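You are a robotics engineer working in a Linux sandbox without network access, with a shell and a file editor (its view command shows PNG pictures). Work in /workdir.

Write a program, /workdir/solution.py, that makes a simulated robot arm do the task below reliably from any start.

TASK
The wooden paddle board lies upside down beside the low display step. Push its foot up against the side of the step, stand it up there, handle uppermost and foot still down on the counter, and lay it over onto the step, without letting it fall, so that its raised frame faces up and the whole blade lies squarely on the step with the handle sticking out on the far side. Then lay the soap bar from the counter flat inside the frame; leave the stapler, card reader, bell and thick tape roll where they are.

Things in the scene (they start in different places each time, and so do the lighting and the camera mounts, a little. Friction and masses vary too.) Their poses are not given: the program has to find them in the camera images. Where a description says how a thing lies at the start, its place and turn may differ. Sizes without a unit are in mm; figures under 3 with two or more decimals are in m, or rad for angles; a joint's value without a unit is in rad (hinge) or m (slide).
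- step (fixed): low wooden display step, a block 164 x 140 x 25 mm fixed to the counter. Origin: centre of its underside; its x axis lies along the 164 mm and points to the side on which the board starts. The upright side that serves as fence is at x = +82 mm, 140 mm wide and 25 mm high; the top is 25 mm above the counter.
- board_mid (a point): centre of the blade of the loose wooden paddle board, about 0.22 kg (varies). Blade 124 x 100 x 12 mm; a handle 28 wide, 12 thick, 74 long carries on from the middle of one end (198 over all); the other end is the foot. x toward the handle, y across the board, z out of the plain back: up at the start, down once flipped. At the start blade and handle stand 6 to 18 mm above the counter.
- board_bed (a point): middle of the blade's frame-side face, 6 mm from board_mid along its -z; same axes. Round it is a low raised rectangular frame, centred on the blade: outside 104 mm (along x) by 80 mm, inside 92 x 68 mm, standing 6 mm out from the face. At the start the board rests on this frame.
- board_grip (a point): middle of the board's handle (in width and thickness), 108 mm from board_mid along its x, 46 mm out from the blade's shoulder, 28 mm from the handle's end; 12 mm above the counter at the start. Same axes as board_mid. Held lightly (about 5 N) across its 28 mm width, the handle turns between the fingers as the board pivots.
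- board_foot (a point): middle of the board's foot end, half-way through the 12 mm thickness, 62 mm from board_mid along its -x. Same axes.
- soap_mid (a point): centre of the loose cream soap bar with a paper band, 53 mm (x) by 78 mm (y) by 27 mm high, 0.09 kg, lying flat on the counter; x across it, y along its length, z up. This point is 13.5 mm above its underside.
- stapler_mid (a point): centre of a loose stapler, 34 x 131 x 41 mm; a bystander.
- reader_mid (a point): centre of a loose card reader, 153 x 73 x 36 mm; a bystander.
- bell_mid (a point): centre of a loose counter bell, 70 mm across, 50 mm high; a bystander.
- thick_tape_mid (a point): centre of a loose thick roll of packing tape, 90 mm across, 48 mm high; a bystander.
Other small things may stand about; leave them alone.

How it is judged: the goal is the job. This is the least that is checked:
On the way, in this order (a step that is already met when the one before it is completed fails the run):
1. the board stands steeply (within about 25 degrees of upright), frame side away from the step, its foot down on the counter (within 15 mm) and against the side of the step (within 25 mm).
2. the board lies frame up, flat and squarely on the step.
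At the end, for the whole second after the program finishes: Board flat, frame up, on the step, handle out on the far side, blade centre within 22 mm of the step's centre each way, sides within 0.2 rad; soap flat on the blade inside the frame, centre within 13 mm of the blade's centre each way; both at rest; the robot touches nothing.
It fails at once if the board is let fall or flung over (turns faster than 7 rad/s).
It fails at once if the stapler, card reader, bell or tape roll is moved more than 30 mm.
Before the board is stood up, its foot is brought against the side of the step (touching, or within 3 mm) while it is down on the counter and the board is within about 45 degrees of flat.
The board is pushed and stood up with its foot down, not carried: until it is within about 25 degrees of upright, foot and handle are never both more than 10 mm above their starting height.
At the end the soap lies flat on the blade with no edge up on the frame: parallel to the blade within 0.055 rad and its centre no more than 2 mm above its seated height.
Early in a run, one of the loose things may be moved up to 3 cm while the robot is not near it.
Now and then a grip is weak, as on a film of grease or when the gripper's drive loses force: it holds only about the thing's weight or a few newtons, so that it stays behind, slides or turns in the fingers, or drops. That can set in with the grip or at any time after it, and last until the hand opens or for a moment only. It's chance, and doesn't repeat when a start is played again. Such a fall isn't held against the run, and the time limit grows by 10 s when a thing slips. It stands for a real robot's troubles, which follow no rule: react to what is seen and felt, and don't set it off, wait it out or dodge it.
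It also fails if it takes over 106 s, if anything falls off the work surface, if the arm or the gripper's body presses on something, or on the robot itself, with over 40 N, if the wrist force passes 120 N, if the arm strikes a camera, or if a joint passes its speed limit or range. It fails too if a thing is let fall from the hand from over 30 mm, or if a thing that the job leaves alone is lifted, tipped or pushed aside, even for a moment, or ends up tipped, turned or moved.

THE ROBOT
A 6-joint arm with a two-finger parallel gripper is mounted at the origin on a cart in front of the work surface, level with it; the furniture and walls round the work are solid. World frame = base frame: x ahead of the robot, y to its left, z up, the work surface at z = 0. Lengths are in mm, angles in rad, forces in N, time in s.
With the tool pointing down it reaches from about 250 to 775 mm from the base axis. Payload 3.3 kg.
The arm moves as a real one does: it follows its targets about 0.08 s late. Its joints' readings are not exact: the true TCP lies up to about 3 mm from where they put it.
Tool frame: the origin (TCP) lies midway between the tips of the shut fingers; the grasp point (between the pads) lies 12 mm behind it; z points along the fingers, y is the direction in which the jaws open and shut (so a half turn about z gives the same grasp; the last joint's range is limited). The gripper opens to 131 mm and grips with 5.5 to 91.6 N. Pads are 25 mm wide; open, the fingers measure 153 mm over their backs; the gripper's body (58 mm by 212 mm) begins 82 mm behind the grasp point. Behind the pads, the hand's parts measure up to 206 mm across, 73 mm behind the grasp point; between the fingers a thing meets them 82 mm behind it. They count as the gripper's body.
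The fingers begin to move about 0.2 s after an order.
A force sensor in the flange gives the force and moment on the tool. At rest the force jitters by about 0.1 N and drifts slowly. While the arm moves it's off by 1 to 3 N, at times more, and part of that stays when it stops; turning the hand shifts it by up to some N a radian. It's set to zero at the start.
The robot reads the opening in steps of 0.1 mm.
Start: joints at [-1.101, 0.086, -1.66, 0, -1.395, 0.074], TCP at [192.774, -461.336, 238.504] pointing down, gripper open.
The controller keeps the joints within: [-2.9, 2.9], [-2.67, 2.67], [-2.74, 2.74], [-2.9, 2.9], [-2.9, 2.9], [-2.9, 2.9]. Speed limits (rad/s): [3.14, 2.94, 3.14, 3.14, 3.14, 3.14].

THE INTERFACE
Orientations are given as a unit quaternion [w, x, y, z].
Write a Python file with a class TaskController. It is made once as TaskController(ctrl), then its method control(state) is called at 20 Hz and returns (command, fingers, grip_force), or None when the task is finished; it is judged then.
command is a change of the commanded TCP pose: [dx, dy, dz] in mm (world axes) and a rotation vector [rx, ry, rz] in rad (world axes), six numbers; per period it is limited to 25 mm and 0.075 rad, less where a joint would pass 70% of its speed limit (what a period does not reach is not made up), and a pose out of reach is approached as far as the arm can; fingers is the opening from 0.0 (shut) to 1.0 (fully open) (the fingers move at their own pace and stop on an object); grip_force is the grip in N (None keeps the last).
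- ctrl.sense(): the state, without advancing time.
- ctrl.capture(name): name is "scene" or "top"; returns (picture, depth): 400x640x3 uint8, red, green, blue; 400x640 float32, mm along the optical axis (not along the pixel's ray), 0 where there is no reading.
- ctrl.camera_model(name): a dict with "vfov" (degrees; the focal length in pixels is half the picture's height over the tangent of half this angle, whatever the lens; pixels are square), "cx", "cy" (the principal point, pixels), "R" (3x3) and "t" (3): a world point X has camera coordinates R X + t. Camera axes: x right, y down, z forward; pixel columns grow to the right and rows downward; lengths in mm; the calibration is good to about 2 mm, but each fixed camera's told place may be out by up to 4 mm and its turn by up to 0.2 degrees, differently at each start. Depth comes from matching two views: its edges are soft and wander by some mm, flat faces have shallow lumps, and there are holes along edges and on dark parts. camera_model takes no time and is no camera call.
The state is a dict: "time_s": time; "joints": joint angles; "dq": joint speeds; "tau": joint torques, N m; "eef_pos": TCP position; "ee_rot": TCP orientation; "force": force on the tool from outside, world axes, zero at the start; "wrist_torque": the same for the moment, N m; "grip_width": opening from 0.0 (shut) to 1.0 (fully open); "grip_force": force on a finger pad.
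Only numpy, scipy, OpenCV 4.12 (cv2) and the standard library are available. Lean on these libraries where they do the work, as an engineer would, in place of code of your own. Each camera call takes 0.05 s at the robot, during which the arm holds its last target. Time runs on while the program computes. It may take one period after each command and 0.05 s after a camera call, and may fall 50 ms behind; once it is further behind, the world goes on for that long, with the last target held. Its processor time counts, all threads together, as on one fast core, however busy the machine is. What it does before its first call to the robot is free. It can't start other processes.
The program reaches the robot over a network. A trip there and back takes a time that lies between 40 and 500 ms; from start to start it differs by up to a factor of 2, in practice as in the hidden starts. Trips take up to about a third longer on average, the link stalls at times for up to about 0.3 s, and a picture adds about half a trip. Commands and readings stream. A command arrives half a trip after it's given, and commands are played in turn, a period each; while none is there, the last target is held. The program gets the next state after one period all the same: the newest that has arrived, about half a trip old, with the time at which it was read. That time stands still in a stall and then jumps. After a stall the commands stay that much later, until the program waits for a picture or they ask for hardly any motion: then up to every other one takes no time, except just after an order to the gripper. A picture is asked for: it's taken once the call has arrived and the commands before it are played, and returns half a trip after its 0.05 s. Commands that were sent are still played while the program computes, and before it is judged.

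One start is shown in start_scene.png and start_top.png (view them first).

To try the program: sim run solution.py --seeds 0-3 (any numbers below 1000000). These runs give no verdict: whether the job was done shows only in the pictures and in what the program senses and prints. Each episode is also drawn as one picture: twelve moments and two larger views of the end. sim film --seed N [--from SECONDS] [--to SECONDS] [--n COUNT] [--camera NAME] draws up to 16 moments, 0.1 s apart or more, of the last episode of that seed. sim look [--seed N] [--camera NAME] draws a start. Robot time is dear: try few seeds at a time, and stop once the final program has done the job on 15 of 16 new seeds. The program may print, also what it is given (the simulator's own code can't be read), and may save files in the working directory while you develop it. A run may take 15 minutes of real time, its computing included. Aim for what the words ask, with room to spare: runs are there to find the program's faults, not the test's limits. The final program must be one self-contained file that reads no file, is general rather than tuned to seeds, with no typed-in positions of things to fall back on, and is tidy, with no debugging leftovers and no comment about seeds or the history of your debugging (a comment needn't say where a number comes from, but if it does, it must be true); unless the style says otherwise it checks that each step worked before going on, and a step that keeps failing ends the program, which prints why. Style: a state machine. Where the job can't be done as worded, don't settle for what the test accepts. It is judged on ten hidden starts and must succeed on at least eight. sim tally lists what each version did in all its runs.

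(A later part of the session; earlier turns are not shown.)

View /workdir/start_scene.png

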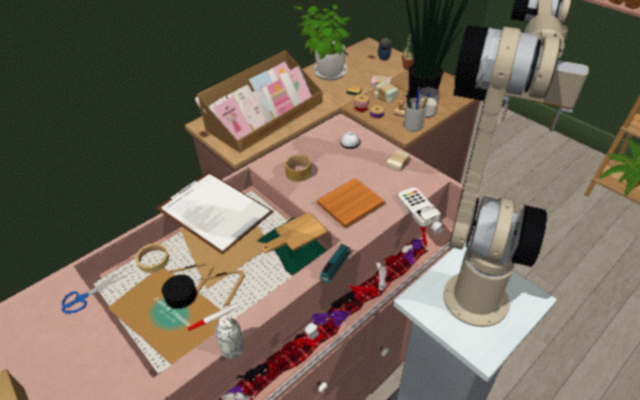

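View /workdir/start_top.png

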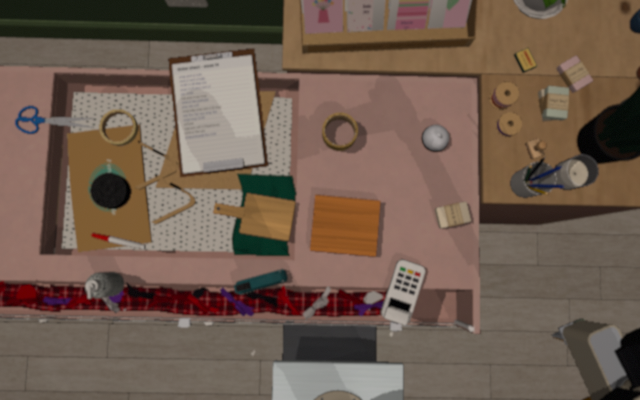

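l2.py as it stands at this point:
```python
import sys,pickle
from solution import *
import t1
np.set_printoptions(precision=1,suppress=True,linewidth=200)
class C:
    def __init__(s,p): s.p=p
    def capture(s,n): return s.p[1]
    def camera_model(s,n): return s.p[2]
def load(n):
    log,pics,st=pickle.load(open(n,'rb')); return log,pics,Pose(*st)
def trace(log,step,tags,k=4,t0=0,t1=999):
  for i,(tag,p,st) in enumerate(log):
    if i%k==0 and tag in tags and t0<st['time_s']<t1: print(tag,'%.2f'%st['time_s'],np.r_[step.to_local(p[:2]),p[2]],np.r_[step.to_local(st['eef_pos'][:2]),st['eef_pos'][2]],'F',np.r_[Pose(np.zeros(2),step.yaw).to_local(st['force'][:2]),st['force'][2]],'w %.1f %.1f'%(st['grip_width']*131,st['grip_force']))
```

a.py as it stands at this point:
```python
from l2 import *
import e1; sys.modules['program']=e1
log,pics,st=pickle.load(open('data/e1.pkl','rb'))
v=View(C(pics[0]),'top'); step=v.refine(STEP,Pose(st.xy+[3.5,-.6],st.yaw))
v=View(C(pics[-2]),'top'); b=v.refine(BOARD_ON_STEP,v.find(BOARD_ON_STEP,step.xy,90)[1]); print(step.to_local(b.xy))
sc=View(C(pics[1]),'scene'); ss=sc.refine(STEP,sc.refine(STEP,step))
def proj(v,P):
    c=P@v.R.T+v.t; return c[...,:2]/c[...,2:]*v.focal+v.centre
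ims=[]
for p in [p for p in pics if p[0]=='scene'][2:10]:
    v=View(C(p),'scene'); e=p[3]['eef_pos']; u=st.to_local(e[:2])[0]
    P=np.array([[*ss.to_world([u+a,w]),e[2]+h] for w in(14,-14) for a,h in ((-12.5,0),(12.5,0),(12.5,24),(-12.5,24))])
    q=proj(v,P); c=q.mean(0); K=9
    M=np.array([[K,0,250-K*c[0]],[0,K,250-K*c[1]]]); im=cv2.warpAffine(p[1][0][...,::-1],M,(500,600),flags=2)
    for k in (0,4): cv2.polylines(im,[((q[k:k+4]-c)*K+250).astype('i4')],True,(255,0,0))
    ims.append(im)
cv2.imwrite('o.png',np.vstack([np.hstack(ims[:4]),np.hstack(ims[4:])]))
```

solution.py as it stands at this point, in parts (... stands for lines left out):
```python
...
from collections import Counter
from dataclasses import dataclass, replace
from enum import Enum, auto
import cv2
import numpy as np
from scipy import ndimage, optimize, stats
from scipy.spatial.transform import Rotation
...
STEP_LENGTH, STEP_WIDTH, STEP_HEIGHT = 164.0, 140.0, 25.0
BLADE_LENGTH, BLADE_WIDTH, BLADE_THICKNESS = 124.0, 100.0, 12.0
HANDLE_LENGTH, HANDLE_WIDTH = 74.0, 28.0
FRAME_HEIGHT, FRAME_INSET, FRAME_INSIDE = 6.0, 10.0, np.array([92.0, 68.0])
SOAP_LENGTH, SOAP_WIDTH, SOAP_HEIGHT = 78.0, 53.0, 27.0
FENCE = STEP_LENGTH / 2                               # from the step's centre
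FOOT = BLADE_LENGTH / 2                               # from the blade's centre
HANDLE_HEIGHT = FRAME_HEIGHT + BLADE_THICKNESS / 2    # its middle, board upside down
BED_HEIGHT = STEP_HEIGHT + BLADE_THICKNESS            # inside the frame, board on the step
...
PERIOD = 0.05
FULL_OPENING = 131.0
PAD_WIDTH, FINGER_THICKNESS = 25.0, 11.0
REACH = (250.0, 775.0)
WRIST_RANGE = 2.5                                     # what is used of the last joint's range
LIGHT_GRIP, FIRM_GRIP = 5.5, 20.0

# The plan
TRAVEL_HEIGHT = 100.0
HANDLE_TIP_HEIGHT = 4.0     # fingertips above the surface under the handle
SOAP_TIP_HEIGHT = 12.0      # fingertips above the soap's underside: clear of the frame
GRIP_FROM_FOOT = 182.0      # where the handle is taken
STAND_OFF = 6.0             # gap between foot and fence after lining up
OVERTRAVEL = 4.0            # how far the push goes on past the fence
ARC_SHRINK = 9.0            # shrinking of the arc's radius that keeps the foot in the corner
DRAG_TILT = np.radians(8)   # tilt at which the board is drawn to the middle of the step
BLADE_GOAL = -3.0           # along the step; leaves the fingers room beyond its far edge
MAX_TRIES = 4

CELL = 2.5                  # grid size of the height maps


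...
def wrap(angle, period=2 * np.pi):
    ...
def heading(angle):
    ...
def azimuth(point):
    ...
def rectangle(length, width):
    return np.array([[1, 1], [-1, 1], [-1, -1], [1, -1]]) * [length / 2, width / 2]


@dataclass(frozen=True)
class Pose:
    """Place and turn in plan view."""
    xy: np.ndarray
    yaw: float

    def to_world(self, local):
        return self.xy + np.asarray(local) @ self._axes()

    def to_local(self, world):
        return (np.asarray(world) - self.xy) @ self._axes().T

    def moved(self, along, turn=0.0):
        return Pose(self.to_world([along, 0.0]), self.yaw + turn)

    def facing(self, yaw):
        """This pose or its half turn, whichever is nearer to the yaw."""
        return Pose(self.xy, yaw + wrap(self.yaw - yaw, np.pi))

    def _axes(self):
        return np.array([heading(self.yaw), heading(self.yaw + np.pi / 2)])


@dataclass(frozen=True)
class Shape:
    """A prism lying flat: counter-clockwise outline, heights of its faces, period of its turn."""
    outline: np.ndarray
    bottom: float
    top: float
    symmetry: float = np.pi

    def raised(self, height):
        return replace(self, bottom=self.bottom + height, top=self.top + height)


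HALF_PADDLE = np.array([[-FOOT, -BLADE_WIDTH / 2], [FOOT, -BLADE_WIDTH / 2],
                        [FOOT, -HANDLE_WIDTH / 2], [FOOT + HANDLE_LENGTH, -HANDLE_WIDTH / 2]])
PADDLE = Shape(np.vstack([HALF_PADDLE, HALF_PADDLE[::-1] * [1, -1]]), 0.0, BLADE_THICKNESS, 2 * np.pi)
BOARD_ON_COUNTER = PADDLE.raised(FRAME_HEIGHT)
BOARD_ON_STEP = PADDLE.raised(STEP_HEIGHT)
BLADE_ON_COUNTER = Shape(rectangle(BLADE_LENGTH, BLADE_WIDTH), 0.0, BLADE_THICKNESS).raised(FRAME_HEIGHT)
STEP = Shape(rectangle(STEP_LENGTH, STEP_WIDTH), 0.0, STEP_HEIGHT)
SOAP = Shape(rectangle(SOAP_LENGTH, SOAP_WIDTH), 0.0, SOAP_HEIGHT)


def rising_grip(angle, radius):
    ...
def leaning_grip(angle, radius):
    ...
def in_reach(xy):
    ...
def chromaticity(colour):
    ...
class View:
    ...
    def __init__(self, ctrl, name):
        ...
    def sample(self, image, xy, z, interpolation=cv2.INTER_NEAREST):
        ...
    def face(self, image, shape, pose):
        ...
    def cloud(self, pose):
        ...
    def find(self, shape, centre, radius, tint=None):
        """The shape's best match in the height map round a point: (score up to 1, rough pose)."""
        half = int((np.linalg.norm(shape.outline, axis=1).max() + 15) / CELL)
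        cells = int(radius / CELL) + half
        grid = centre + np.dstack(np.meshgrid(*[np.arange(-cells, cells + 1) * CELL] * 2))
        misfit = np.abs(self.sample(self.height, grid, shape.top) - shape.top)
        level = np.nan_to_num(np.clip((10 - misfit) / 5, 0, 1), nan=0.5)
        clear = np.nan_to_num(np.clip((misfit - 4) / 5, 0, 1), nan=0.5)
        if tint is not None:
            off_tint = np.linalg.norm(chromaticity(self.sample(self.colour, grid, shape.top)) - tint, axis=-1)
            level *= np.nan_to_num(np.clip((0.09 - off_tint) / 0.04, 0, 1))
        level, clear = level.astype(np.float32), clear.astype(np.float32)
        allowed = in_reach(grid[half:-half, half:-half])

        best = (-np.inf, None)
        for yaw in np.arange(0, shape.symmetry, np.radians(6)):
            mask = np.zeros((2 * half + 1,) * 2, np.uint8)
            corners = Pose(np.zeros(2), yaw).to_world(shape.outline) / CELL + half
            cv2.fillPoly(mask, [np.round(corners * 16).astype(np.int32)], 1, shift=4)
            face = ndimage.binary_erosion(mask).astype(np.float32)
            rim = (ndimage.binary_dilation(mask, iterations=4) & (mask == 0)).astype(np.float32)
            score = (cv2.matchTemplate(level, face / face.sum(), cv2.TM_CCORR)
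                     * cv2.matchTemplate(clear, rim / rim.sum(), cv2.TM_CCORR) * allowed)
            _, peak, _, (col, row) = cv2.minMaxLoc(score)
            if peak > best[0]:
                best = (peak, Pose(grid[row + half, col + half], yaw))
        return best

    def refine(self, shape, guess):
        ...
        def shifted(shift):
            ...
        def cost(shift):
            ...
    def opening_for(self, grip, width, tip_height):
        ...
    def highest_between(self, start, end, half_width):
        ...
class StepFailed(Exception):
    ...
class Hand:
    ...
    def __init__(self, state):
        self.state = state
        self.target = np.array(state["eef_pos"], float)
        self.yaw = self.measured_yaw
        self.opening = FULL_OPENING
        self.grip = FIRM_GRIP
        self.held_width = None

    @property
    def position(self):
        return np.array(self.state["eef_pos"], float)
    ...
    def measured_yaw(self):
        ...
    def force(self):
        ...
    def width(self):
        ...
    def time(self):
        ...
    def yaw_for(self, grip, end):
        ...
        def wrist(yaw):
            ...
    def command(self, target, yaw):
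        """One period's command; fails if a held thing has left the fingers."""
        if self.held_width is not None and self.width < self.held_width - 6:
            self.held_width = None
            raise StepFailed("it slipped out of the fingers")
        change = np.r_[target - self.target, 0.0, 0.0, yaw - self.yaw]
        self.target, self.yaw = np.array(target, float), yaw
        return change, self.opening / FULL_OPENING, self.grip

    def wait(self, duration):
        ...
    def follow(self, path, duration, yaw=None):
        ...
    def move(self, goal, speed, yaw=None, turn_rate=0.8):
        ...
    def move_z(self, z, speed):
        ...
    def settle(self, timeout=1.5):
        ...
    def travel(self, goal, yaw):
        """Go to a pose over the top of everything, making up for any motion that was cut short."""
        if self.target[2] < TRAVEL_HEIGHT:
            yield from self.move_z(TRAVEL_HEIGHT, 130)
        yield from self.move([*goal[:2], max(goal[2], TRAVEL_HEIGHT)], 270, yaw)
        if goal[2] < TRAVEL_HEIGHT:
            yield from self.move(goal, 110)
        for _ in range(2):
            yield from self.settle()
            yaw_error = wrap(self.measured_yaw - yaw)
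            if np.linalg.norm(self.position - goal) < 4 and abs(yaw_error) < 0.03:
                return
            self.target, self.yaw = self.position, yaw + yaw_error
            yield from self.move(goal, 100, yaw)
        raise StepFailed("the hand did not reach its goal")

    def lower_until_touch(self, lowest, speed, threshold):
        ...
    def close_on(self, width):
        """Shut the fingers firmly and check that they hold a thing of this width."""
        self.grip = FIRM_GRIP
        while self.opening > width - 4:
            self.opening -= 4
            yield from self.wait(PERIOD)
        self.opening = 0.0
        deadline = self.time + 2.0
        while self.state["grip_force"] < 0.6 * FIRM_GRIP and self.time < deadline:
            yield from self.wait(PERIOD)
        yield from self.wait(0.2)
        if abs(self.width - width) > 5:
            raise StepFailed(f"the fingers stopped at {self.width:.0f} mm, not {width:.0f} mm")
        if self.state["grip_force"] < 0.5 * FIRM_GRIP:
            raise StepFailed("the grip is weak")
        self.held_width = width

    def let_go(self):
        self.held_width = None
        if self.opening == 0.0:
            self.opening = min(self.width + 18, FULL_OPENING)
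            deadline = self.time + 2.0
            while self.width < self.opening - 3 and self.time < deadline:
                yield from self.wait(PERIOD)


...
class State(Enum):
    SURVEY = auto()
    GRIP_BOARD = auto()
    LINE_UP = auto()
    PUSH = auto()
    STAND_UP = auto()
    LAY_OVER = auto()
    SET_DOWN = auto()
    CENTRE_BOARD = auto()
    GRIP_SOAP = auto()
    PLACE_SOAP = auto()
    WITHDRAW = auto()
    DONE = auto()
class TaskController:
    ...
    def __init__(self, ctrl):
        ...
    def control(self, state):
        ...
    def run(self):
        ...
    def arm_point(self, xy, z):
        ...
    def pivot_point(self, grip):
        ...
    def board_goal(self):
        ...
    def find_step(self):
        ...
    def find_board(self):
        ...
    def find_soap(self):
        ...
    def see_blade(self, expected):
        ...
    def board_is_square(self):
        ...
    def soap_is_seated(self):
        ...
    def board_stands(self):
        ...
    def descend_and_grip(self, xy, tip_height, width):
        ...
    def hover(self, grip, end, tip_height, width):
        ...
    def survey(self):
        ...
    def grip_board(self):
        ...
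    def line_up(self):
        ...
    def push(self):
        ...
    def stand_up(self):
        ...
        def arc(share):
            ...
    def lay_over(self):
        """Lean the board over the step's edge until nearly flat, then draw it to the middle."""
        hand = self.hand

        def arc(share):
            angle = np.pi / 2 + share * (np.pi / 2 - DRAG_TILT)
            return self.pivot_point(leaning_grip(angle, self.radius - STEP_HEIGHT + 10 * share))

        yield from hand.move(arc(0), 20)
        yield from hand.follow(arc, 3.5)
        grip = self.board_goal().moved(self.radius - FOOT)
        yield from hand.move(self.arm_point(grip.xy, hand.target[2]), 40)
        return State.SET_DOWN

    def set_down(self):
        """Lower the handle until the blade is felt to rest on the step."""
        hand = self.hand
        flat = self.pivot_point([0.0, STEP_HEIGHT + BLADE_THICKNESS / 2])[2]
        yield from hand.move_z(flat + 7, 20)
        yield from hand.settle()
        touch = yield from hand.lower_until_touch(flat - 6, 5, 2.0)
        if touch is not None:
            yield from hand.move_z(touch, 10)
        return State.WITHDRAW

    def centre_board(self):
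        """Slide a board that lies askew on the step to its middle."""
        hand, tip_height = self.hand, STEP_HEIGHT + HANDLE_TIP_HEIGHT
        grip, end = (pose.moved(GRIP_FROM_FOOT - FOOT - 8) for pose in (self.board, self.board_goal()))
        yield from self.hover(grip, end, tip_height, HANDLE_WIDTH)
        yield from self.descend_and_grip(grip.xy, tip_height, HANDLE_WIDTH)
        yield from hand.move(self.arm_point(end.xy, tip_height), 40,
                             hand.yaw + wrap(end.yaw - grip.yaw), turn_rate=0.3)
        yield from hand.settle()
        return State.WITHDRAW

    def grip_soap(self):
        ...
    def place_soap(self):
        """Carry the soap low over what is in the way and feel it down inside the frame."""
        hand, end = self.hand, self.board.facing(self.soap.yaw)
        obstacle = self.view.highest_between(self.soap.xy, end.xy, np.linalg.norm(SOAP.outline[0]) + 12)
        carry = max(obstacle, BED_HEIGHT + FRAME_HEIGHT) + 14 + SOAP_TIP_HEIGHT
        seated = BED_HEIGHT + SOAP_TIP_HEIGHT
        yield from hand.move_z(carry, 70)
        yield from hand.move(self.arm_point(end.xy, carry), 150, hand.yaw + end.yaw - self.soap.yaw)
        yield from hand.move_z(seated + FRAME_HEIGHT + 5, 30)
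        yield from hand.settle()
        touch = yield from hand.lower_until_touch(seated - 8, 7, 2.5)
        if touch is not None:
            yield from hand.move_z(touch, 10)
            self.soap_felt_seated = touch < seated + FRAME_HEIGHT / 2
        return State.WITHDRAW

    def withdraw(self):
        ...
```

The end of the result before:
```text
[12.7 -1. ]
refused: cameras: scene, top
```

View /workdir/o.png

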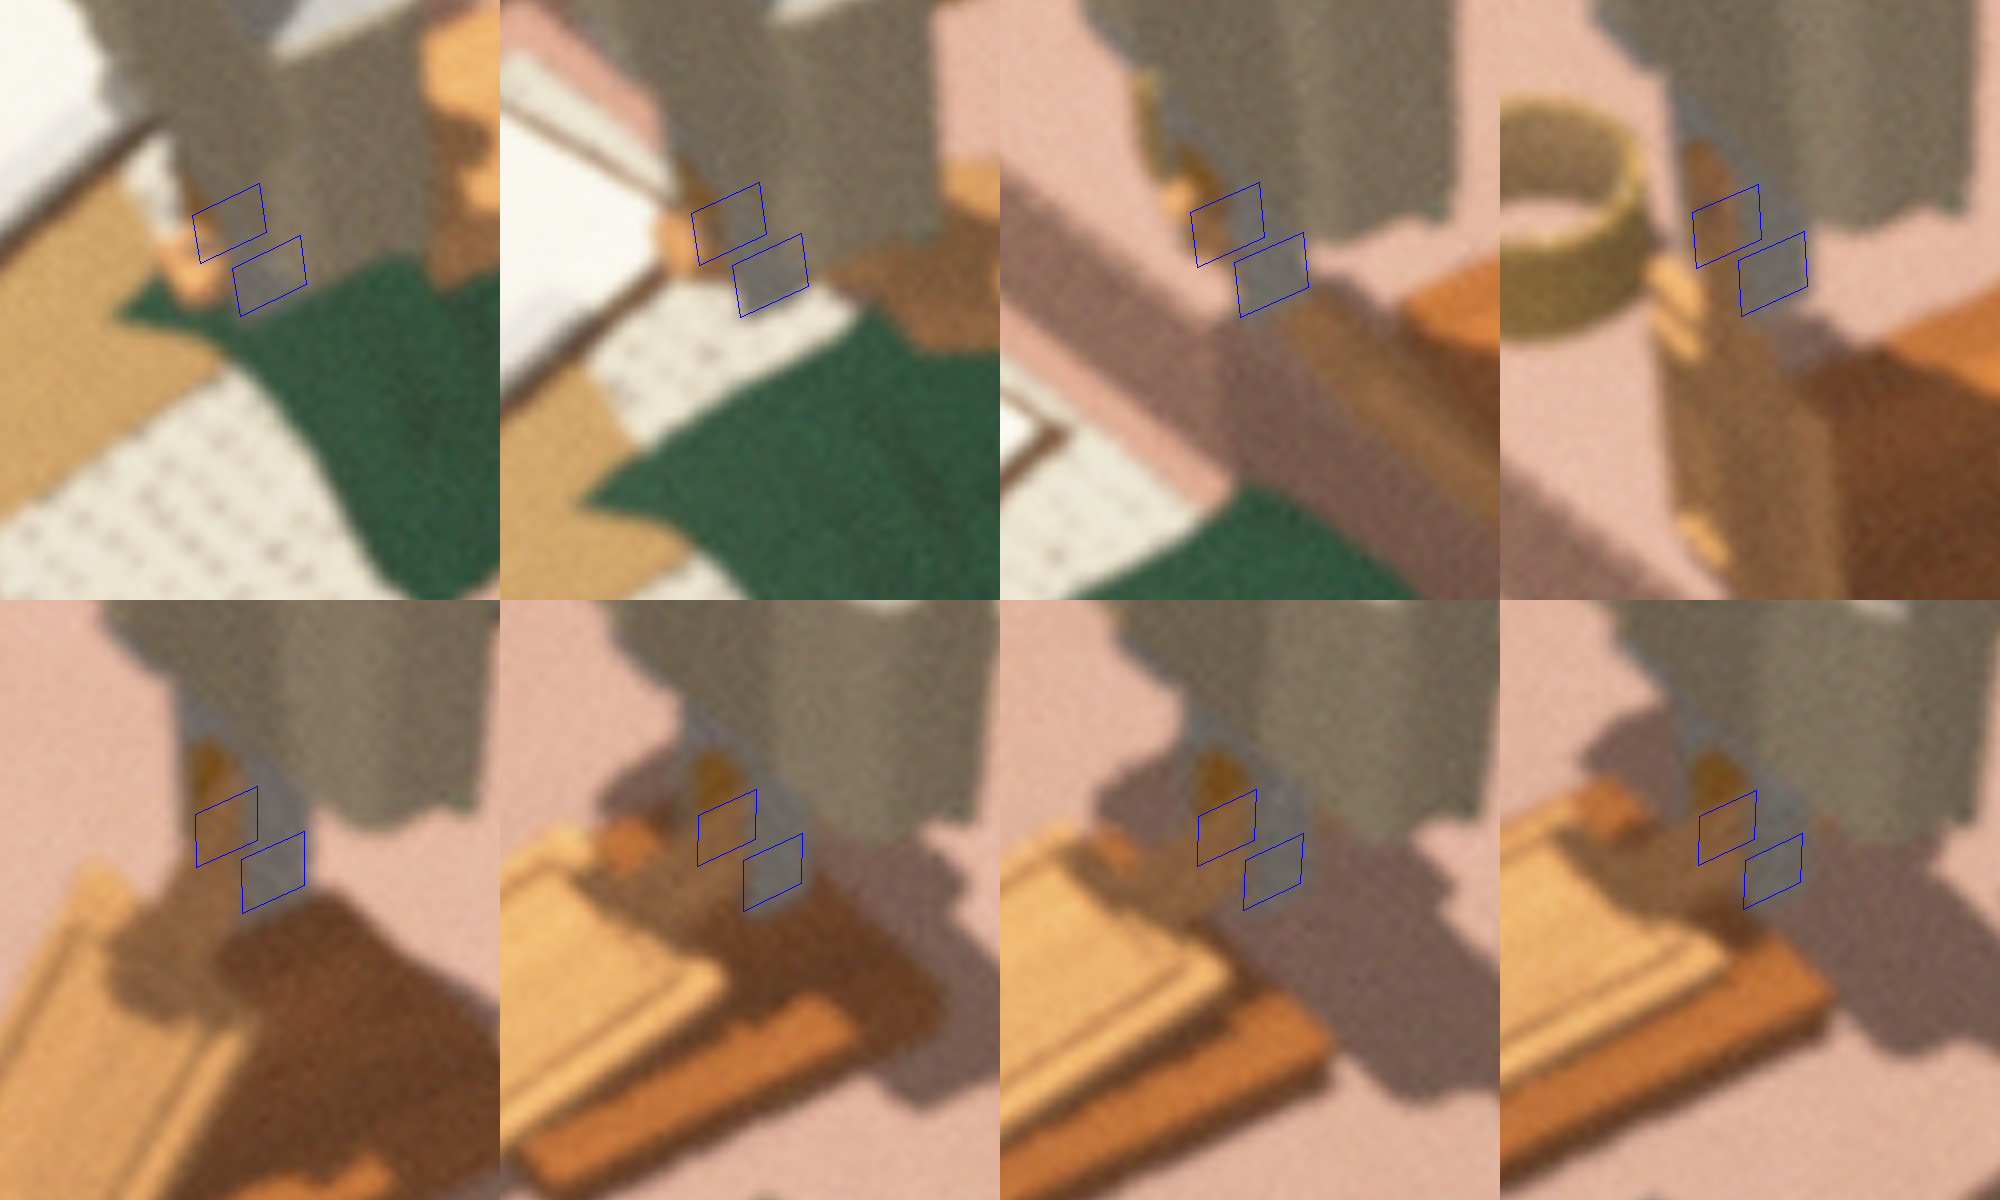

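```bash
cd /workdir; cat > ed.py <<'E'
s=open('solution.py').read()
def R(a,b):
    global s
    assert s.count(a)==1,a; s=s.replace(a,b)
def W(): open('solution.py','w').write(s); open('dev.py','w').write(s+open('dev_tail.py').read())
E
python3 - <<'E'
from ed import *
R("GRIP_FROM_FOOT = 182.0 ","GRIP_FROM_FOOT = 172.0 ")
R("DRAG_TILT =","LAY_OVER_CREEP = 14.0       # how far the handle works its way out of the fingers past upright\nDRAG_TILT =")
R("self.radius - STEP_HEIGHT + 10 * share","self.radius - STEP_HEIGHT + 4 * share")
R("grip = self.board_goal().moved(self.radius - FOOT)","grip = self.board_goal().moved(self.radius + LAY_OVER_CREEP - FOOT)")
R("lower_until_touch(flat - 6, 5, 2.0)","lower_until_touch(HANDLE_TIP_HEIGHT, 7, 2.0)")
R("GRIP_FROM_FOOT - FOOT - 8","GRIP_FROM_FOOT - FOOT")
R("""    symmetry: float = np.pi
""","""    symmetry: float = np.pi
    loaded: bool = False    # something may lie on it
""")
R("BOARD_ON_STEP = PADDLE.raised(STEP_HEIGHT)","BOARD_ON_STEP = replace(PADDLE.raised(STEP_HEIGHT), loaded=True)")
R("""        misfit = np.abs(self.sample(self.height, grid, shape.top) - shape.top)
""","""        drop = shape.top - self.sample(self.height, grid, shape.top)
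        misfit = drop if shape.loaded else np.abs(drop)
""")
R("""        yield from hand.move_z(seated + FRAME_HEIGHT + 5, 30)
""","""        yield from hand.move_z(seated + FRAME_HEIGHT + 5, 30)
        hand.grip = LIGHT_GRIP
""")
R("seated - 8, 7, 2.5","seated - 8, 6, 2.5")
R("self.move_z(TRAVEL_HEIGHT, 130)","self.move_z(TRAVEL_HEIGHT, 100)")
R("""        self.held_width = None

    @property
    def position""","""        self.held_width = None
        self.roomy_opening = FULL_OPENING   # the opening before the last grip

    @property
    def position""")
R("""        self.grip = FIRM_GRIP
        while""","""        self.grip, self.roomy_opening = FIRM_GRIP, self.opening
        while""")
R("min(self.width + 18, FULL_OPENING)","min(self.width + 24, self.roomy_opening)")
W()
E
cat > a.py <<'E'
from l2 import *
for n in ('218359360','218362261','218403036'):
    log,pics,step=load('data/run_%s.pkl'%n)
    v=View(C(pics[-2]),'top'); sc,so=v.find(SOAP,step.xy,450); t=chromaticity(v.face(v.colour,SOAP,so))
    v=View(C(pics[-1]),'top'); sc,g=v.find(SOAP,step.moved(-130).xy,250,t); print(sc,step.to_local(g.xy),g.xy,100*t,100*chromaticity(v.face(v.colour,SOAP,g)),[round(v.find(s,step.xy,180)[0],2) for s in (BOARD_ON_STEP,BOARD_ON_COUNTER)])
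    cv2.imwrite('t%s.png'%n,np.hstack([v.colour[100:320,200:500,::-1]*1.3,np.repeat(np.clip((.09-np.linalg.norm(chromaticity(v.colour)-t,axis=-1))/.09,0,1)[100:320,200:500,None],3,2)*255]))
cv2.imwrite('o.png',cv2.resize(np.vstack([cv2.imread('t%s.png'%n) for n in ('218359360','218362261','218403036')]),None,fx=2,fy=2))
E
python3 a.py; sim run dev.py --seeds 3-5
```

View /workdir/o.png

```text
0.2622591555118561 [-160.5  202.1] [ 349.5 -147. ] [42.5 34.3 22.9] [38.4 34.  27.3] [0.86, 0.49]
0.40401506423950195 [-358.1 -152.1] [ 591.9 -361.9] [41.3 34.2 24.2] [44.4 34.1 21.1] [0.84, 0.59]
0.36013704538345337 [-351.8 -164.6] [ 595.2 -368.3] [41.  34.2 24.6] [45.2 33.3 21.1] [0.82, 0.63]
seed 3: ran (50.47 s, 3.44 s of it while the program computed)
  peaks (forces smoothed over 0.04 s; joint_speed as a share of its limit): {'wrist_N': 9.75, 'joint_speed': 0.43}
  printed:
    0.0 survey board/step [179.1  -3.5] -7.6deg bias [1.8 0.4] R 172.0
    8.5 grip_board 
    10.3 line_up board/step [149.1  -1.6] 0.3deg bias [-2.8  0.2] R 174.5
    12.4 push board/step [145.8  -1.7] 0.6deg bias [-2.8  0.2] R 172.7 F [ 0.8  9.5 -1.1] R 172.7
       stand n=371 slope 0.05 foot 14.8
    17.5 stand_up  F [2.8 1.3 9.1] R 166.3
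       touch 10.9 lowest 4.0
    27.8 set_down 
    31.7 survey board/step [-3.   6.3] 3.6deg bias [-2.8  0.2] R 166.3 soap/board [265.   16.7] 12.8deg z 0
    37.8 grip_soap 
       touch 48.7 lowest 41.0
    43.8 place_soap 
    47.7 survey board/step [-3.1  6.4] 2.4deg bias [-2.8  0.2] R 166.3 soap/board [1.2 1. ] 1.1deg z 37
    47.7 s: the board lies on the step with the soap in its frame.
    25:0.94 18:0.85 18:0.85 37:0.13 18:0.84 18:0.75 18:0.72 18:0.74 18:0.30 37:0.89 27:0.85 18:0.33 37:0.90 27:0.55 34:0.48 41:0.22 48:0.27 55:0.63 62:0.86 70:0.40
    data/run_218687183.pkl
seed 4: ran (50.73 s, 3.04 s of it while the program computed)
  peaks (forces smoothed over 0.04 s; joint_speed as a share of its limit): {'wrist_N': 8.9, 'joint_speed': 0.44}
  printed:
    0.0 survey board/step [184.   16.9] 3.9deg bias [ 1.6 -0.3] R 172.0
    8.9 grip_board 
    9.8 line_up board/step [149.9  -1.4] 0.5deg bias [ 1.1 -0.3] R 172.1
    11.9 push board/step [145.   -0.8] 0.7deg bias [ 1.1 -0.3] R 169.0 F [ 2.1  8.7 -1.2] R 169.0
       stand n=333 slope 0.13 foot 11.9
    16.9 stand_up  F [2.3 1.1 8. ] R 162.4
       touch 8.8 lowest 4.0
    27.6 set_down 
    31.6 survey board/step [2.4 1.9] 1.4deg bias [ 1.1 -0.3] R 162.4 soap/board [309.6  63.9] 32.2deg z 0
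    37.7 grip_soap 
       touch 48.6 lowest 41.0
    44.1 place_soap 
    48.0 survey board/step [2.5 1.9] 1.4deg bias [ 1.1 -0.3] R 162.4 soap/board [1.5 0.7] 0.8deg z 37
    48.0 s: the board lies on the step with the soap in its frame.
    25:0.97 18:0.85 18:0.85 37:0.06 18:0.82 18:0.73 18:0.79 18:0.44 37:0.83 27:0.92 18:0.46 37:0.87 27:0.41 34:0.43 41:0.17 48:0.20 55:0.66 62:0.90 70:0.37
    data/run_218687355.pkl
seed 5: ran (50.76 s, 3.07 s of it while the program computed)
  peaks (forces smoothed over 0.04 s; joint_speed as a share of its limit): {'wrist_N': 8.77, 'joint_speed': 0.44}
  printed:
    0.0 survey board/step [174.1  -5.6] -10.3deg bias [ 2.4 -0. ] R 172.0
    9.1 grip_board 
    9.9 line_up board/step [150.3  -1.3] -0.5deg bias [0.1 0.2] R 171.7
    12.2 push board/step [143.3  -2.8] 0.5deg bias [0.1 0.2] R 169.2 F [ 1.8  7.5 -1.5] R 169.2
       stand n=327 slope 0.07 foot 13.5
    17.4 stand_up  F [2.5 0.9 7.9] R 162.1
       touch 7.9 lowest 4.0
    28.4 set_down 
    32.6 survey board/step [1.3 0. ] 0.5deg bias [0.1 0.2] R 162.1 soap/board [251.5  -3. ] -8.3deg z 0
    38.5 grip_soap 
       touch 53.6 lowest 41.0
    44.1 place_soap 
    48.0 survey board/step [1.4 0.1] 0.4deg bias [0.1 0.2] R 162.1 soap/board [1.6 2.8] -0.0deg z 37
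    48.0 s: the board lies on the step with the soap in its frame.
    25:0.93 18:0.84 18:0.84 37:0.06 18:0.82 18:0.76 18:0.76 18:0.39 37:0.84 27:0.88 18:0.41 37:0.85 27:0.39 34:0.43 41:0.24 48:0.24 55:0.55 62:0.90 70:0.51
    data/run_218687503.pkl
seed 3 drawn, picture: /workdir/pics/film_18_3.png
seed 4 drawn, picture: /workdir/pics/film_18_4.png
seed 5 drawn, picture: /workdir/pics/film_18_5.png
3 run
[ WARN:0@3.461] global loadsave.cpp:1063 imwrite_ Unsupported depth image for selected encoder is fallbacked to CV_8U.
```

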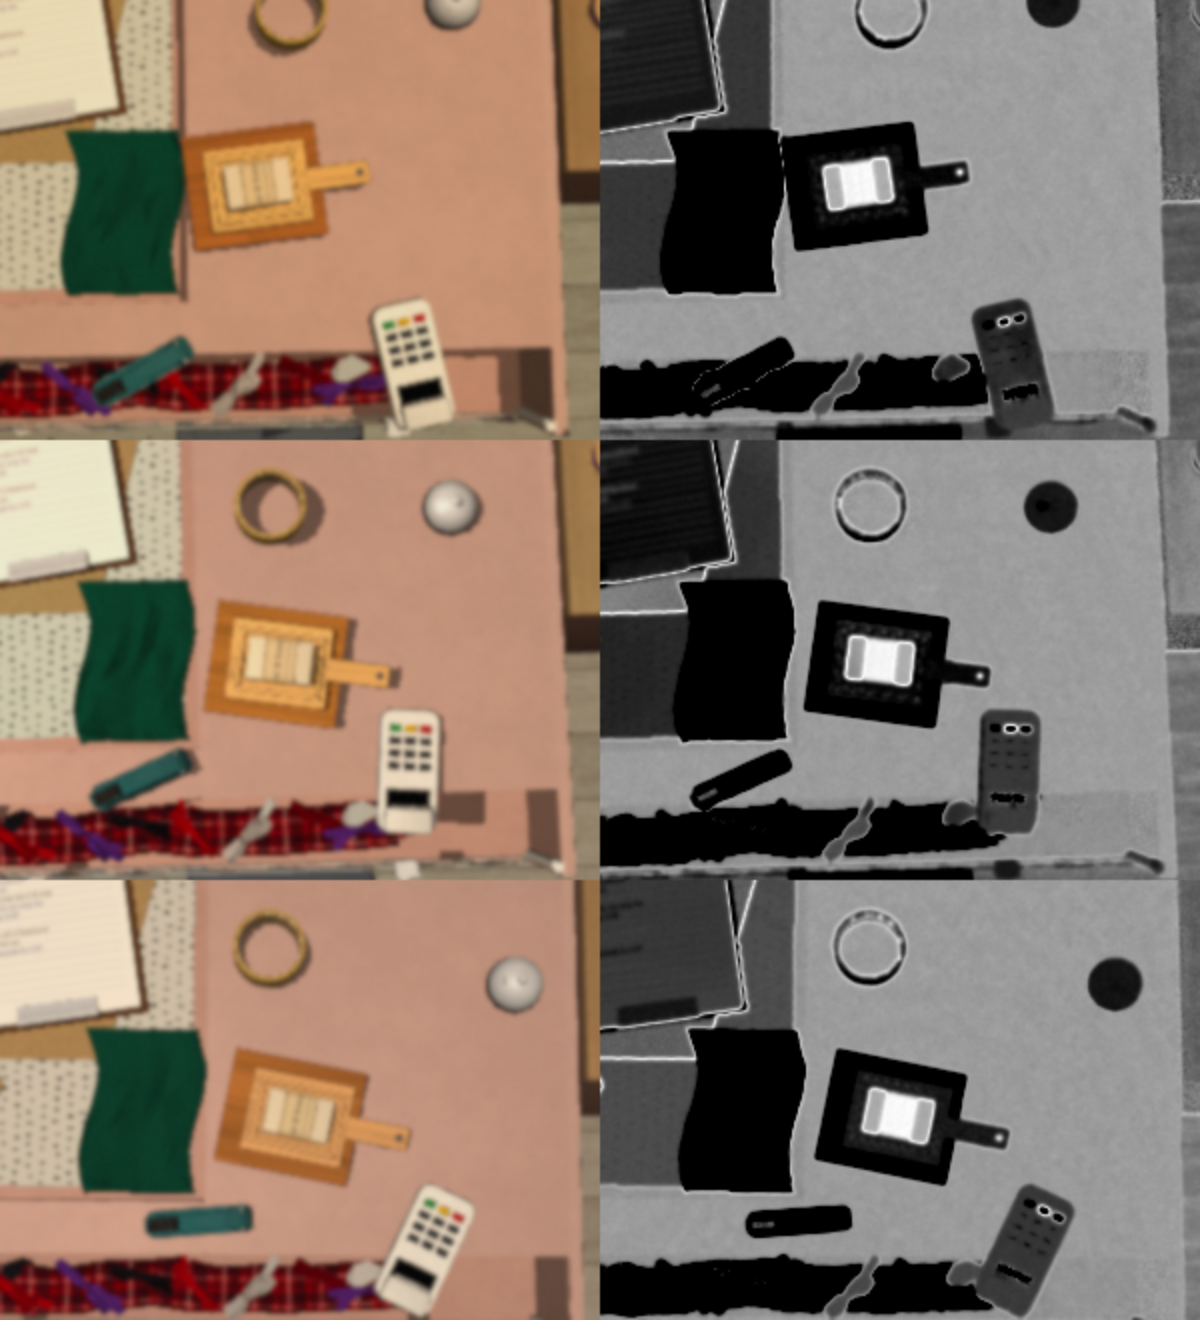

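```bash
cd /workdir; cat > a.py <<'E'
from l2 import *
log,pics,step=load('data/run_218687183.pkl')
trace(log,step,('lay_over',),5)
trace(log,step,('set_down','withdraw'),3,t1=29.5)
ims=[]
for p in (pics[-2],pics[-1]):
    v=View(C(p),'top'); b=v.refine(BOARD_ON_STEP,v.find(BOARD_ON_STEP,step.xy,90)[1]); ims.append(t1.draw(v,[(BOARD_ON_STEP,b),(STEP,step)],37,400,640,-260,120,.4))
log,pics,step=load('data/run_218687503.pkl')
trace(log,step,('place_soap','withdraw'),2,t0=42,t1=45)
trace(log,step,('set_down',),2,t0=26.5)
for p in (pics[-2],pics[-1]):
    v=View(C(p),'top'); b=v.refine(BOARD_ON_STEP,v.find(BOARD_ON_STEP,step.xy,90)[1]); S=SOAP.raised(37); so=v.refine(S,b); ims.append(t1.draw(v,[(BOARD_ON_STEP,b),(STEP,step),(S,so)],37,400,640,-260,120,.4))
cv2.imwrite('o.png',np.vstack([np.hstack(ims[:2]),np.hstack(ims[2:])]))
E
python3 a.py
```

View /workdir/o.png

```text
lay_over 18.10 [ 88.3   2.8 157.7] [ 87.6   1.2 158.3] F [ 0.5 -3.6  8.9] w 28.1 5.5
lay_over 18.36 [ 87.4   2.8 158.4] [ 87.6   1.6 158.5] F [ 0.7 -2.9  2.6] w 28.2 5.6
lay_over 18.60 [ 82.1   2.8 158.6] [ 87.4   2.5 158.9] F [ 0.3 -2.8  0.8] w 28.3 5.6
lay_over 18.86 [ 72.    2.8 158.4] [ 83.    3.8 158.3] F [ 0.8 -0.3 -2.5] w 27.9 5.5
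lay_over 19.11 [ 57.9   2.8 156.9] [ 73.6   3.4 158.9] F [ 0.6 -0.3 -2. ] w 27.9 5.5
lay_over 19.34 [ 40.6   2.8 153.1] [ 61.1   3.8 158.1] F [ 0.1 -0.  -2.2] w 27.9 5.5
lay_over 19.59 [ 21.5   2.8 146.2] [ 45.1   2.7 156.6] F [ 0.6 -0.2 -1.9] w 27.9 5.5
lay_over 19.85 [  2.1   2.8 135.6] [ 25.7   2.3 149.9] F [-0.2 -1.2 -1.6] w 27.9 5.5
lay_over 20.11 [-15.9   2.8 121.8] [  5.6   2.6 138.7] F [-0.4 -0.4 -2.1] w 27.9 5.5
lay_over 20.36 [-31.2   2.8 105.8] [-12.8   2.6 125.3] F [ 0.8 -0.2 -1. ] w 28.1 5.5
lay_over 20.61 [-43.    2.8  88.9] [-28.7   2.7 109.6] F [ 0.4 -1.1  0.3] w 28.1 5.5
lay_over 20.85 [-51.3   2.8  72.9] [-40.9   2.7  93.3] F [-0.7 -0.8  0.1] w 28.1 5.5
lay_over 21.10 [-56.5   2.8  59.3] [-50.    2.7  76.9] F [-0.3 -0.2  0.2] w 27.9 5.5
lay_over 21.35 [-59.3   2.8  49.5] [-55.7   2.8  62.6] F [-0.3 -0.5 -0.7] w 27.9 5.5
lay_over 21.60 [-60.5   2.8  44.1] [-59.    2.8  51.8] F [-0.6  0.1  0.3] w 27.9 5.5
lay_over 21.86 [-61.3   2.8  43.2] [-60.6   2.8  45.2] F [-0.6 -1.  -0.1] w 27.9 5.5
lay_over 22.10 [-68.    2.8  43.2] [-61.    2.8  43.6] F [ 0.9 -0.5 -0.4] w 27.9 5.5
lay_over 22.35 [-80.4   2.8  43.2] [-65.3   4.3  42.3] F [ 1.8  0.1 -0.1] w 27.9 5.5
lay_over 22.60 [-95.4   2.8  43.2] [-77.1   3.   42.7] F [ 0.6 -0.1 -0.2] w 27.9 5.5
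lay_over 22.85 [-109.3    2.8   43.2] [-92.    2.4  43.4] F [ 0.9 -0.7 -1. ] w 27.9 5.5
lay_over 23.10 [-118.5    2.8   43.2] [-106.5    2.5   43.5] F [ 0.9  0.5 -1.2] w 27.9 5.5
set_down 23.40 [-121.     2.8   42.5] [-118.4    2.7   43.5] F [-0.1 -0.5 -1.2] w 27.9 5.5
set_down 23.54 [-121.     2.8   39.4] [-120.8    2.7   43.5] F [ 0.4 -0.3 -1.3] w 27.9 5.5
set_down 23.71 [-121.     2.8   35.1] [-121.     2.8   43.2] F [-0.4 -0.2 -0.7] w 27.9 5.5
set_down 23.86 [-121.     2.8   31.4] [-121.2    3.    41. ] F [-0.5  0.1 -0.5] w 27.9 5.5
set_down 23.99 [-121.     2.8   30. ] [-121.7    1.4   37.7] F [-1.2  0.4 -0.2] w 27.9 5.5
set_down 24.16 [-121.     2.8   30. ] [-121.5    2.    32.5] F [-1.7 -0.  -1. ] w 27.9 5.5
set_down 24.30 [-121.     2.8   30. ] [-121.4    2.5   30.6] F [-0.9 -0.1 -0.4] w 27.9 5.5
set_down 24.45 [-121.     2.8   29.6] [-121.4    2.6   30.5] F [-1.2 -0.4 -0.4] w 27.9 5.5
set_down 24.61 [-121.     2.8   28.6] [-121.3    2.7   30.3] F [-0.6 -0.5 -0.4] w 27.9 5.5
set_down 24.74 [-121.     2.8   27.5] [-121.3    2.7   30.3] F [-1.  -0.4 -0.3] w 27.9 5.5
set_down 24.91 [-121.     2.8   26.5] [-121.4    2.6   29.5] F [-1.1 -0.5 -0.5] w 27.9 5.5
set_down 25.05 [-121.     2.8   25.4] [-121.3    2.7   28.2] F [-0.5 -0.6 -0.3] w 27.9 5.5
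set_down 25.20 [-121.     2.8   24.4] [-121.3    2.8   27. ] F [-0.9 -0.2 -0.2] w 27.9 5.5
set_down 25.36 [-121.     2.8   23.3] [-121.3    2.8   25.9] F [-1.3 -0.7 -0.3] w 27.9 5.5
set_down 25.50 [-121.     2.8   22.3] [-121.3    2.8   24.9] F [-1.4 -0.2 -0.6] w 27.9 5.5
set_down 25.66 [-121.     2.8   21.2] [-121.3    2.8   23.8] F [-1.1 -0.6 -0.2] w 27.9 5.5
set_down 25.80 [-121.     2.8   20.2] [-121.3    2.8   22.8] F [-1.1 -0.4 -0.2] w 27.9 5.5
set_down 25.96 [-121.     2.8   19.1] [-121.3    2.8   21.7] F [-1.7 -0.3 -0.9] w 27.9 5.5
set_down 26.11 [-121.     2.8   18.1] [-121.3    2.7   20.7] F [-0.9 -0.2 -0.6] w 27.9 5.5
set_down 26.26 [-121.     2.8   17. ] [-121.3    2.7   19.6] F [-0.9 -0.5 -0.2] w 27.9 5.5
set_down 26.41 [-121.     2.8   16. ] [-121.3    2.7   18.5] F [-1.2 -0.6 -0.3] w 27.9 5.5
set_down 26.55 [-121.     2.8   14.9] [-121.3    2.7   17.6] F [-1.2 -0.3 -0.5] w 27.9 5.5
set_down 26.71 [-121.     2.8   13.9] [-121.3    2.7   16.4] F [-1.2 -0.6 -0.4] w 27.9 5.5
set_down 26.85 [-121.     2.8   12.8] [-121.3    2.8   15.5] F [-1.3 -0.5 -0.7] w 27.9 5.5
set_down 27.00 [-121.     2.8   11.8] [-121.3    2.8   14.4] F [-1.5 -0.6 -0.5] w 27.9 5.5
set_down 27.16 [-121.     2.8   10.7] [-121.3    2.7   13.3] F [-1.7 -0.1 -0.6] w 27.9 5.5
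set_down 27.30 [-121.     2.8    9.7] [-121.3    2.7   12.3] F [-1.3  0.2 -0.9] w 27.9 5.5
set_down 27.45 [-121.     2.8    8.6] [-121.3    2.7   11.3] F [-1.2  0.  -0.9] w 27.9 5.5
set_down 27.60 [-121.     2.8    9. ] [-121.4    2.7   10.6] F [-1.   1.1  3.1] w 27.9 5.5
set_down 27.75 [-121.     2.8   10.7] [-121.4    2.6    9.4] F [-2.1  1.4  3.5] w 27.9 5.5
withdraw 27.90 [-121.     2.8   10.9] [-121.4    2.7    8.9] F [-2.3  0.8  3.3] w 27.9 5.5
withdraw 28.06 [-121.     2.8   10.9] [-121.4    2.7    8.9] F [-2.3  0.7  3.4] w 27.9 5.5
withdraw 28.20 [-121.     2.8   10.9] [-121.3    2.8    9. ] F [-3.5 -2.   2.8] w 27.9 5.5
withdraw 28.35 [-121.     2.8   10.9] [-120.9    3.7    9.5] F [-0.5 -0.3 -0.2] w 43.9 0.0
withdraw 28.51 [-121.     2.8   13.6] [-121.     3.3   10.4] F [ 0.1 -0.5 -0.2] w 51.6 0.0
withdraw 28.65 [-121.     2.8   26.8] [-121.     3.4   10.7] F [-0.5 -0.3 -0.8] w 52.0 0.0
withdraw 28.80 [-121.     2.8   47.7] [-120.7    4.3   12.3] F [-0.3 -0.2 -0.6] w 52.0 0.0
withdraw 28.96 [-121.     2.8   70.7] [-120.6    4.9   25.4] F [-1.1 -0.1 -1.9] w 52.0 0.0
withdraw 29.10 [-121.     2.8   89.6] [-121.1    3.1   46.7] F [-0.5 -0.9 -0.5] w 52.0 0.0
withdraw 29.25 [-121.     2.8   99.3] [-121.2    2.4   70.6] F [ 0.7 -0.3  0.5] w 52.0 0.0
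withdraw 29.40 [-123.2    5.5  101. ] [-121.3    2.2   90. ] F [ 0.2 -0.1  1.1] w 52.0 0.0
place_soap 42.06 [ 1.5 -0.  60. ] [ 1.5 -0.2 60.1] F [ 0.2 -0.9 -0.6] w 53.1 5.5
place_soap 42.17 [ 1.5 -0.  60. ] [ 1.5  0.  60. ] F [ 0.  -0.8 -0.6] w 53.1 5.5
place_soap 42.27 [ 1.5 -0.  59.7] [ 1.4  0.1 59.9] F [-0.1 -1.2 -0.9] w 53.1 5.5
place_soap 42.37 [ 1.5 -0.  59.1] [ 1.5 -0.  59.9] F [-0.1 -0.9 -0.5] w 53.1 5.5
place_soap 42.47 [ 1.5 -0.  58.5] [ 1.5 -0.  59.9] F [-0.1 -0.9 -0.7] w 53.1 5.5
place_soap 42.56 [ 1.5 -0.  57.9] [ 1.5  0.  59.9] F [-0.1 -0.7 -0.5] w 53.1 5.5
place_soap 42.67 [ 1.5 -0.  57.3] [ 1.5 -0.1 59.7] F [-0.1 -0.9 -0.7] w 53.1 5.5
place_soap 42.77 [ 1.5 -0.  56.7] [ 1.5 -0.2 59.5] F [-0.  -0.7 -0.8] w 53.1 5.5
place_soap 42.87 [ 1.5 -0.  56.1] [ 1.5 -0.4 59.3] F [ 0.  -0.7 -0.9] w 53.1 5.5
place_soap 42.97 [ 1.5 -0.  55.5] [ 1.6 -0.5 59.2] F [ 0.2 -1.  -0.4] w 53.1 5.5
place_soap 43.07 [ 1.5 -0.  54.9] [ 1.6 -0.7 58.8] F [ 0.1 -1.  -0.7] w 53.1 5.5
place_soap 43.17 [ 1.5 -0.  54.3] [ 1.6 -0.5 57.9] F [-0.2 -0.7 -0.9] w 53.1 5.5
place_soap 43.27 [ 1.5 -0.  53.7] [ 1.5 -0.3 56.8] F [-0.1 -1.1 -1. ] w 53.1 5.5
place_soap 43.37 [ 1.5 -0.  53.1] [ 1.5 -0.1 55.9] F [-0.1 -1.  -0.7] w 53.1 5.5
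place_soap 43.47 [ 1.5 -0.  52.5] [ 1.5 -0.1 55.2] F [ 0.3 -1.  -0.6] w 53.1 5.5
place_soap 43.56 [ 1.5 -0.  51.9] [ 1.5 -0.1 54.7] F [ 1.1 -0.9  0.9] w 53.1 5.5
place_soap 43.67 [ 1.5 -0.  51.3] [ 1.5 -0.3 54.2] F [ 0.5 -1.   1.1] w 53.1 5.5
place_soap 43.77 [ 1.5 -0.  50.7] [ 1.5 -0.3 53.6] F [1.1 0.5 8. ] w 53.1 5.5
place_soap 43.87 [ 1.5 -0.  51.4] [ 1.5 -0.3 53.4] F [0.1 1.1 8.1] w 53.1 5.5
place_soap 43.97 [ 1.5 -0.  52.9] [ 1.5 -0.3 53. ] F [-0.3  1.4  8. ] w 53.1 5.5
place_soap 44.07 [ 1.5 -0.  53.6] [ 1.5 -0.3 52.4] F [-0.3  1.2  8.1] w 53.1 5.5
withdraw 44.17 [ 1.5 -0.  53.6] [ 1.5 -0.3 52. ] F [-0.5  0.5  7.2] w 53.1 5.5
withdraw 44.27 [ 1.5 -0.  53.6] [ 1.5 -0.3 52. ] F [-0.2  0.6  7.3] w 53.1 5.5
withdraw 44.37 [ 1.5 -0.  53.6] [ 1.5 -0.3 52. ] F [-0.5  0.6  7.5] w 53.1 5.5
withdraw 44.47 [ 1.5 -0.  53.6] [ 1.5 -0.3 52. ] F [-0.2  0.5  7.2] w 53.1 5.5
withdraw 44.57 [ 1.5 -0.  53.6] [ 1.5 -0.3 52. ] F [-0.4  0.4  7.3] w 53.1 5.5
withdraw 44.67 [ 1.5 -0.  53.6] [ 1.5 -0.3 51.9] F [ 0.1 -1.3  0.5] w 64.2 0.0
withdraw 44.77 [ 1.5 -0.  54.8] [ 1.5 -0.1 51.9] F [-0.6 -1.4  0. ] w 67.1 0.0
withdraw 44.87 [ 1.5 -0.  63.2] [ 1.4  0.5 51.9] F [-0.  -1.2  0.1] w 67.3 0.0
withdraw 44.97 [ 1.5 -0.  76.8] [ 1.3  0.7 52.2] F [ 0.1 -1.  -0.2] w 67.4 0.0
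set_down 26.51 [-116.9   -0.    15.6] [-117.2   -0.1   18.6] F [-0.8 -1.1 -0.5] w 27.9 5.5
set_down 26.61 [-116.9   -0.    14.9] [-117.2   -0.1   17.9] F [-0.5 -1.3 -0.4] w 27.9 5.5
set_down 26.71 [-116.9   -0.    14.2] [-117.2   -0.1   17.2] F [-0.9 -1.  -0.5] w 27.9 5.5
set_down 26.81 [-116.9   -0.    13.5] [-117.3   -0.1   16.5] F [-0.8 -0.7 -0.5] w 27.9 5.5
set_down 26.91 [-116.9   -0.    12.8] [-117.2   -0.1   15.8] F [-0.5 -1.2 -0.5] w 27.9 5.5
set_down 27.01 [-116.9   -0.    12.1] [-117.3   -0.1   15.1] F [-0.5 -1.4 -0.7] w 27.9 5.5
set_down 27.11 [-116.9   -0.    11.4] [-117.2   -0.1   14.4] F [-0.9 -1.7 -0.5] w 27.9 5.5
set_down 27.21 [-116.9   -0.    10.7] [-117.2   -0.1   13.7] F [-0.5 -1.2 -0.4] w 27.9 5.5
set_down 27.30 [-116.9   -0.    10. ] [-117.3   -0.1   13.1] F [-0.7 -0.8 -0.7] w 27.9 5.5
set_down 27.41 [-116.9   -0.     9.3] [-117.2   -0.1   12.3] F [-1.2 -1.3 -0.6] w 27.9 5.5
set_down 27.51 [-116.9   -0.     8.6] [-117.2   -0.1   11.6] F [-0.9 -1.2 -0.4] w 27.9 5.5
set_down 27.61 [-116.9   -0.     7.9] [-117.2   -0.1   10.9] F [-1.1 -1.3 -0.8] w 27.9 5.5
set_down 27.71 [-116.9   -0.     7.2] [-117.2   -0.1   10.2] F [-1.  -1.  -0.6] w 27.9 5.5
set_down 27.81 [-116.9   -0.     6.5] [-117.2   -0.1    9.5] F [-1.1 -1.2 -1. ] w 27.9 5.5
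set_down 27.91 [-116.9   -0.     5.8] [-117.2   -0.1    8.8] F [-1.1 -1.1 -0.7] w 27.9 5.5
set_down 28.01 [-116.9   -0.     5.1] [-117.2   -0.1    8.1] F [-1.2 -1.1 -0.4] w 27.9 5.5
set_down 28.11 [-116.9   -0.     5. ] [-117.3   -0.2    7.8] F [-0.5  0.1  6.1] w 27.9 5.5
set_down 28.21 [-116.9   -0.     6. ] [-117.3   -0.3    7.4] F [-0.5  1.1  6.4] w 27.9 5.5
set_down 28.31 [-116.9   -0.     7.3] [-117.3   -0.3    6.8] F [-0.7  0.7  6.2] w 27.9 5.5
set_down 28.41 [-116.9   -0.     7.9] [-117.3   -0.3    6. ] F [-0.6  0.4  6.3] w 27.9 5.5
```

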